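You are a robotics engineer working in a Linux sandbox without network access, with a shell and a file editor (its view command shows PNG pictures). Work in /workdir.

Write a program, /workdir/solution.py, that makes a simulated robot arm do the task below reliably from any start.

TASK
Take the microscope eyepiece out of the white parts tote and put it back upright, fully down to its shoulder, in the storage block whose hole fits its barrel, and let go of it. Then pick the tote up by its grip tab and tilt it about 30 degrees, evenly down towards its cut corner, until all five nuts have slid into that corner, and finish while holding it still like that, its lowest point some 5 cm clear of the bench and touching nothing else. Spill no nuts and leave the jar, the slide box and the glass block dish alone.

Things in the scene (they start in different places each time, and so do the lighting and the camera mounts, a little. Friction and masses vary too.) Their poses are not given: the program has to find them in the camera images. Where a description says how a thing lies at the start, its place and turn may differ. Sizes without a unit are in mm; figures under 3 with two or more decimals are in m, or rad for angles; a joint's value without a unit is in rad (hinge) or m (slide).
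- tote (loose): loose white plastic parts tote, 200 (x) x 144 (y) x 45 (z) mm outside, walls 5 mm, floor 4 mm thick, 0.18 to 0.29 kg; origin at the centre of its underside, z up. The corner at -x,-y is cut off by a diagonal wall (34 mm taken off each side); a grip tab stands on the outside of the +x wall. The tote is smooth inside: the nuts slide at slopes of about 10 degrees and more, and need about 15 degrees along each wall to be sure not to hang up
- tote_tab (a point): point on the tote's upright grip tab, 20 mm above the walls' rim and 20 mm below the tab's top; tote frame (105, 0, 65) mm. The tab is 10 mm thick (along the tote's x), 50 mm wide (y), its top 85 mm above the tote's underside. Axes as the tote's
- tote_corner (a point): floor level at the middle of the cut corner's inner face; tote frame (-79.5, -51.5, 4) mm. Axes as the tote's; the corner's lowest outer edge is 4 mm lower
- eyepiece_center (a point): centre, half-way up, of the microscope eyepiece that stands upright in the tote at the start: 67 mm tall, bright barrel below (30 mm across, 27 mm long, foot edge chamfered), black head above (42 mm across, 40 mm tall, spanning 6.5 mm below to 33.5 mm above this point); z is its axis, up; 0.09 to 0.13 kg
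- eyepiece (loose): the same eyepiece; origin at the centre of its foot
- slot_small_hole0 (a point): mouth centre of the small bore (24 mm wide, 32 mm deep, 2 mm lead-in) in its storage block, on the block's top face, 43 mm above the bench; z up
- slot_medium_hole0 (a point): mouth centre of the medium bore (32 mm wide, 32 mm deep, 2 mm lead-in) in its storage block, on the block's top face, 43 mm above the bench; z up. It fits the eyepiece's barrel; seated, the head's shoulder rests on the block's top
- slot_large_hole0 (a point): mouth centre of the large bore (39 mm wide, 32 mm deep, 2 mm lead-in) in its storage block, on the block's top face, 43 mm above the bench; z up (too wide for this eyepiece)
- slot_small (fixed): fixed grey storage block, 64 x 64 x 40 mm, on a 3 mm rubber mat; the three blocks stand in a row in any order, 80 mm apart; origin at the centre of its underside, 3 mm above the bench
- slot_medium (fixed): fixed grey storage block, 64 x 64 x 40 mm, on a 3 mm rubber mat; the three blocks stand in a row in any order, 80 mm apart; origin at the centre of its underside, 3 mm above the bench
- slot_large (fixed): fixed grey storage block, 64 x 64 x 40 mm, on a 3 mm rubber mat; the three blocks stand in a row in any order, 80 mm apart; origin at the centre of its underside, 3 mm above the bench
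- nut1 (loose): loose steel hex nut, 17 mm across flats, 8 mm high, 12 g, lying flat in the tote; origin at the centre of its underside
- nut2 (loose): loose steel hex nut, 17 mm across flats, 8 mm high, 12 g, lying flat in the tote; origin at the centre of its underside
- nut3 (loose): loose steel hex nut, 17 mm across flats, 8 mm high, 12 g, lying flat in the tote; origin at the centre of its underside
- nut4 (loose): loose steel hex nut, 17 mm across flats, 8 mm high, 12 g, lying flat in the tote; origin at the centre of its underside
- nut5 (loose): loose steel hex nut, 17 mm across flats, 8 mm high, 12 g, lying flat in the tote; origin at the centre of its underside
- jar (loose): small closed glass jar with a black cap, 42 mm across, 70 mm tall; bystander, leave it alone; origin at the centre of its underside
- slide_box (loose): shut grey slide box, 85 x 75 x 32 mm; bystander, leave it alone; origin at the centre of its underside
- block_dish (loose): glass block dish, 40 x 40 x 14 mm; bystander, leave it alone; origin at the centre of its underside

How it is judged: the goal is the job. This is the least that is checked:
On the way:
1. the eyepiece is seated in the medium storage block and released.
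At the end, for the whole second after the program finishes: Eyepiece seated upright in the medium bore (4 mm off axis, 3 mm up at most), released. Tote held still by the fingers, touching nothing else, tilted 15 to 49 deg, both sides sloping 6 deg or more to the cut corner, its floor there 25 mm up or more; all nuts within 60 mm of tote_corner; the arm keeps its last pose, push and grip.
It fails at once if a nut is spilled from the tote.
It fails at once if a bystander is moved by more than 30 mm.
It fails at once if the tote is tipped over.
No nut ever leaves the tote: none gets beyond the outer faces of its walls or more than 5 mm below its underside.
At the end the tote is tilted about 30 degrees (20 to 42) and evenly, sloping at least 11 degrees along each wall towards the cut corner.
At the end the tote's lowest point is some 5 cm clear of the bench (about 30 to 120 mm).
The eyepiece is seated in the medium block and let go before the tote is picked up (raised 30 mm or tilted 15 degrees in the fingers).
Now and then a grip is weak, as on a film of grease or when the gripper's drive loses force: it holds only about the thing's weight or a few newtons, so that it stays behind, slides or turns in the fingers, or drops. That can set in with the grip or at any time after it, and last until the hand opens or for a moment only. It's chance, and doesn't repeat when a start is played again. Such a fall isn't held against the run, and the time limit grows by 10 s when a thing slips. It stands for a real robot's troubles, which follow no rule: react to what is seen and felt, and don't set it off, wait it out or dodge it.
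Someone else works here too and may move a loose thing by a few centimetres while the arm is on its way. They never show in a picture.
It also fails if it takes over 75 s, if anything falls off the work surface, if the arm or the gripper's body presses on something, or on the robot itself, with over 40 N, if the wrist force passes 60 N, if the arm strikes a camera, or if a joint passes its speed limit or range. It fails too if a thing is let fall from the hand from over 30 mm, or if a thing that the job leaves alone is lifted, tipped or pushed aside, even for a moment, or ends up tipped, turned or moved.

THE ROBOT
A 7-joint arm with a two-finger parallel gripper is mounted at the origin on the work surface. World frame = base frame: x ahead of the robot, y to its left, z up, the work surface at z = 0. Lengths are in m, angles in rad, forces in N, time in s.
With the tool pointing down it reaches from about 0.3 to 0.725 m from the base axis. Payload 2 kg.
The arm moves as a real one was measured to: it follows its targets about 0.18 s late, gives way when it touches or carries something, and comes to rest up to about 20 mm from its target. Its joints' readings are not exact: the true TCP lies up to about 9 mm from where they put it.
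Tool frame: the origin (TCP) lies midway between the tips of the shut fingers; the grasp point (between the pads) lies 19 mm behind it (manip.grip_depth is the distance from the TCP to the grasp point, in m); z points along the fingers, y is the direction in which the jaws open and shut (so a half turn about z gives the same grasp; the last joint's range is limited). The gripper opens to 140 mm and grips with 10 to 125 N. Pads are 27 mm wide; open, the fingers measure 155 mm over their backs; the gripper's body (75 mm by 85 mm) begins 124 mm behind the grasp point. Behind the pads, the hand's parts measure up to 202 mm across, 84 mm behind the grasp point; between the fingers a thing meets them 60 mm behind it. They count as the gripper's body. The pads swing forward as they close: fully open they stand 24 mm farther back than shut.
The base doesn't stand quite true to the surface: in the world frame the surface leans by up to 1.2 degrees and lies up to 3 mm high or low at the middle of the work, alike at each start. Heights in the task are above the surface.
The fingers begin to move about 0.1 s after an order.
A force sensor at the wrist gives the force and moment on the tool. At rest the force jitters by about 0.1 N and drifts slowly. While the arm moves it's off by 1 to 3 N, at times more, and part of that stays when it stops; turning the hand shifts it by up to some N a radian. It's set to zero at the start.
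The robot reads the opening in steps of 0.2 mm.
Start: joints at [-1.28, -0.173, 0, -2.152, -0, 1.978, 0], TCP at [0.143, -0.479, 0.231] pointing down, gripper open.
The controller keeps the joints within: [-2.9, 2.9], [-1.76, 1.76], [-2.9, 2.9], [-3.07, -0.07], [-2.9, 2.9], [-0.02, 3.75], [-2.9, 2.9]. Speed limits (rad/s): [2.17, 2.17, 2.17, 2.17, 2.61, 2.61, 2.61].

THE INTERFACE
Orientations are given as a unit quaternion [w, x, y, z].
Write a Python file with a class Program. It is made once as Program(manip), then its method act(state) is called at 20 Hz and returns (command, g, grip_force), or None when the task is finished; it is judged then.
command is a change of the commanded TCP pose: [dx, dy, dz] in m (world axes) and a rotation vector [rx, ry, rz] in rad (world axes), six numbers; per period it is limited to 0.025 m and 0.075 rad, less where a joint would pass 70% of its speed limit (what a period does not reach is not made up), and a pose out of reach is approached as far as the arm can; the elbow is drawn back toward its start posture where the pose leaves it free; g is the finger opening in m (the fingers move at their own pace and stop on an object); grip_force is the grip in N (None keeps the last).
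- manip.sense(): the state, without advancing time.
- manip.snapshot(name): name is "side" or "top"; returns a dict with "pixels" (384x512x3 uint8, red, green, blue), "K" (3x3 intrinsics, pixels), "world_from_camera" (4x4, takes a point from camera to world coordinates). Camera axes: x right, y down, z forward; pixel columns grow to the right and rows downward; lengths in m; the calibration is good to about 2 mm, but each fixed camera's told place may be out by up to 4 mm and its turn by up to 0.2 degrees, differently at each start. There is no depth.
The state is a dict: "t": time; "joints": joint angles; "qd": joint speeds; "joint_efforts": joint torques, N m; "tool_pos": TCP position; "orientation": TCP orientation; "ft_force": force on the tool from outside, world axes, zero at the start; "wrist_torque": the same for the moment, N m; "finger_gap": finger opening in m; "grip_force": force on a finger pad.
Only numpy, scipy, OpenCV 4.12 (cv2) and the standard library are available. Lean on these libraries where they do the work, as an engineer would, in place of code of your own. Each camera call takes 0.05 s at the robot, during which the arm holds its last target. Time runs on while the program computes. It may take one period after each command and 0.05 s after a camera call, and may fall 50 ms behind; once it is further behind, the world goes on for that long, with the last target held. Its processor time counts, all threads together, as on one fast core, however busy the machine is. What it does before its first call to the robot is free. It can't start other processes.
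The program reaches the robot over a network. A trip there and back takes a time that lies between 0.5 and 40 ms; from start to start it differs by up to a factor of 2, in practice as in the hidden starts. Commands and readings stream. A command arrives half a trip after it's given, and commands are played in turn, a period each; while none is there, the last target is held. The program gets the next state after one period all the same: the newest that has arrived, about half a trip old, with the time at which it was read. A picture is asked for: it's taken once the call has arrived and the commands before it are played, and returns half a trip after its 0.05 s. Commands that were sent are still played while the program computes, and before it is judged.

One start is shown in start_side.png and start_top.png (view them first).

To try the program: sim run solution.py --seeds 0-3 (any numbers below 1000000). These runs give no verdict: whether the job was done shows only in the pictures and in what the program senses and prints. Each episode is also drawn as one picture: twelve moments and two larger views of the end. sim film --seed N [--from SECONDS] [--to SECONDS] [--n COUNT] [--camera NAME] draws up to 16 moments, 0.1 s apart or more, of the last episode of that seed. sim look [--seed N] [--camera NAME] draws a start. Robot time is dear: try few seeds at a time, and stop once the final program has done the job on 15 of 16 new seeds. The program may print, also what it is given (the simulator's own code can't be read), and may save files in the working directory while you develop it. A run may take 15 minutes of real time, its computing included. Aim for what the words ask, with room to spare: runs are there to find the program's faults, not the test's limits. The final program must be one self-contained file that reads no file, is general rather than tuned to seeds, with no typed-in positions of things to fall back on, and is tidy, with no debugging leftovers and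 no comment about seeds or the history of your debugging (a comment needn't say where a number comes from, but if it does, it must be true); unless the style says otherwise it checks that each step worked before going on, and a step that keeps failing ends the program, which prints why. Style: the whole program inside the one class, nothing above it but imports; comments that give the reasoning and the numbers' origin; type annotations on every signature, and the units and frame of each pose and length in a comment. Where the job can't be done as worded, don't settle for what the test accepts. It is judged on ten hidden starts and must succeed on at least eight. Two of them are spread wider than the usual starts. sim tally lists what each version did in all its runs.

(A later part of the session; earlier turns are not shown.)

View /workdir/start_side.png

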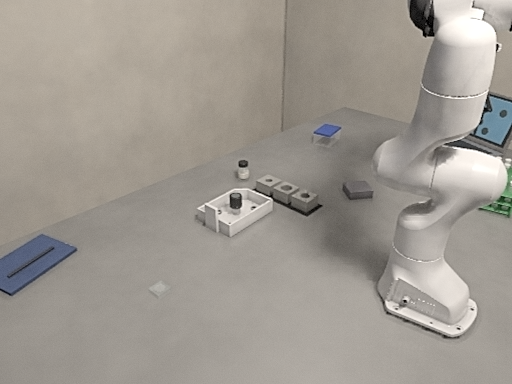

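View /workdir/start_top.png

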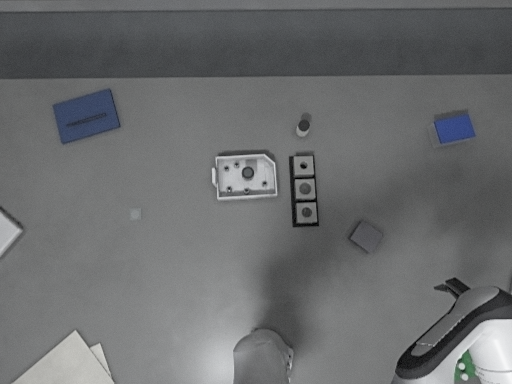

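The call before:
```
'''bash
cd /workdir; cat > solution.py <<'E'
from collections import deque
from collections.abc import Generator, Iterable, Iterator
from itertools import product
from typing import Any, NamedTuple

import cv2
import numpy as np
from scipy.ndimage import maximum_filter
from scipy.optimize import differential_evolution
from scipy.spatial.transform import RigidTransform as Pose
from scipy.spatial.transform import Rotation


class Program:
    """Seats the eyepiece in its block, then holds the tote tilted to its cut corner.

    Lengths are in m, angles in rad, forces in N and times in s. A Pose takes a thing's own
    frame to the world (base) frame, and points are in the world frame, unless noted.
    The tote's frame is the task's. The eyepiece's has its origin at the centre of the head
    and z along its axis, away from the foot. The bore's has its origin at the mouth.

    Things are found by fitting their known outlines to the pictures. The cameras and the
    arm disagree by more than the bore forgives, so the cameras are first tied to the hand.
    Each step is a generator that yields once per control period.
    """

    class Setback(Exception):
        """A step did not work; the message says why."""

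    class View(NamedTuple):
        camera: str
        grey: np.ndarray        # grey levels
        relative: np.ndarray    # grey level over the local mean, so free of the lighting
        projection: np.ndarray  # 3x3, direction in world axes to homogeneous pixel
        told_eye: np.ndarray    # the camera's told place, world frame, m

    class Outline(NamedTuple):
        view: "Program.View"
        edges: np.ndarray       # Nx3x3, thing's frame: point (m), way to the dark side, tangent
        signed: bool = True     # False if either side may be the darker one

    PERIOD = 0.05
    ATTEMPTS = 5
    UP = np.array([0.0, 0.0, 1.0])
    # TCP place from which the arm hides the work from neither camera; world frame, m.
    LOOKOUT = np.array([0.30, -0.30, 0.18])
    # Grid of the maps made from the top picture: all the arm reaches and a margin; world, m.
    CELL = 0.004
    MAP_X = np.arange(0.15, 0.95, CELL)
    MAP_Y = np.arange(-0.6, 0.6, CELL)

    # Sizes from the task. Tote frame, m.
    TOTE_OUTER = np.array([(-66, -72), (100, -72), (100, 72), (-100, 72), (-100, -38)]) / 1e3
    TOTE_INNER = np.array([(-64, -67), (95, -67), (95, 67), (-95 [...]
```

View /workdir/z.png

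```text
r7600758120 first [-19.8  29.9  51.7]
   [319.6 -64.2  15.7] [-0.2 -1.  -0. ] 0.08 0.17 0.14 0.25 0.26 0.22 0.12 0.10 L0.36 L0.24 L0.23 L0.36 L0.36 0.59s False [ 0.7 -0.2  0.1]
r7603990359 first [ 7.4 16.  50.8]
   [619.7 100.9  11.1] [0.9 0.3 0. ] 0.16 0.13 0.10 0.18 0.25 0.22 0.09 0.25 L0.18 L0.35 L0.39 L0.36 L0.18 0.54s False [ 0.7 -0.   0.1]
r7602369039 first [ 16.9 -13.8  51.2]
Traceback (most recent call last):
  File "/workdir/off.py", line 26, in <module>
    P._fit_eyepiece=w; t=time.time(); e=P._find_eyepiece(); t=time.time()-t
                                        ~~~~~~~~~~~~~~~~^^
  File "/workdir/solution.py", line 697, in _find_eyepiece
    raise self.Setback("the eyepiece is not to be seen")
solution.Program.Setback: the eyepiece is not to be seen
```

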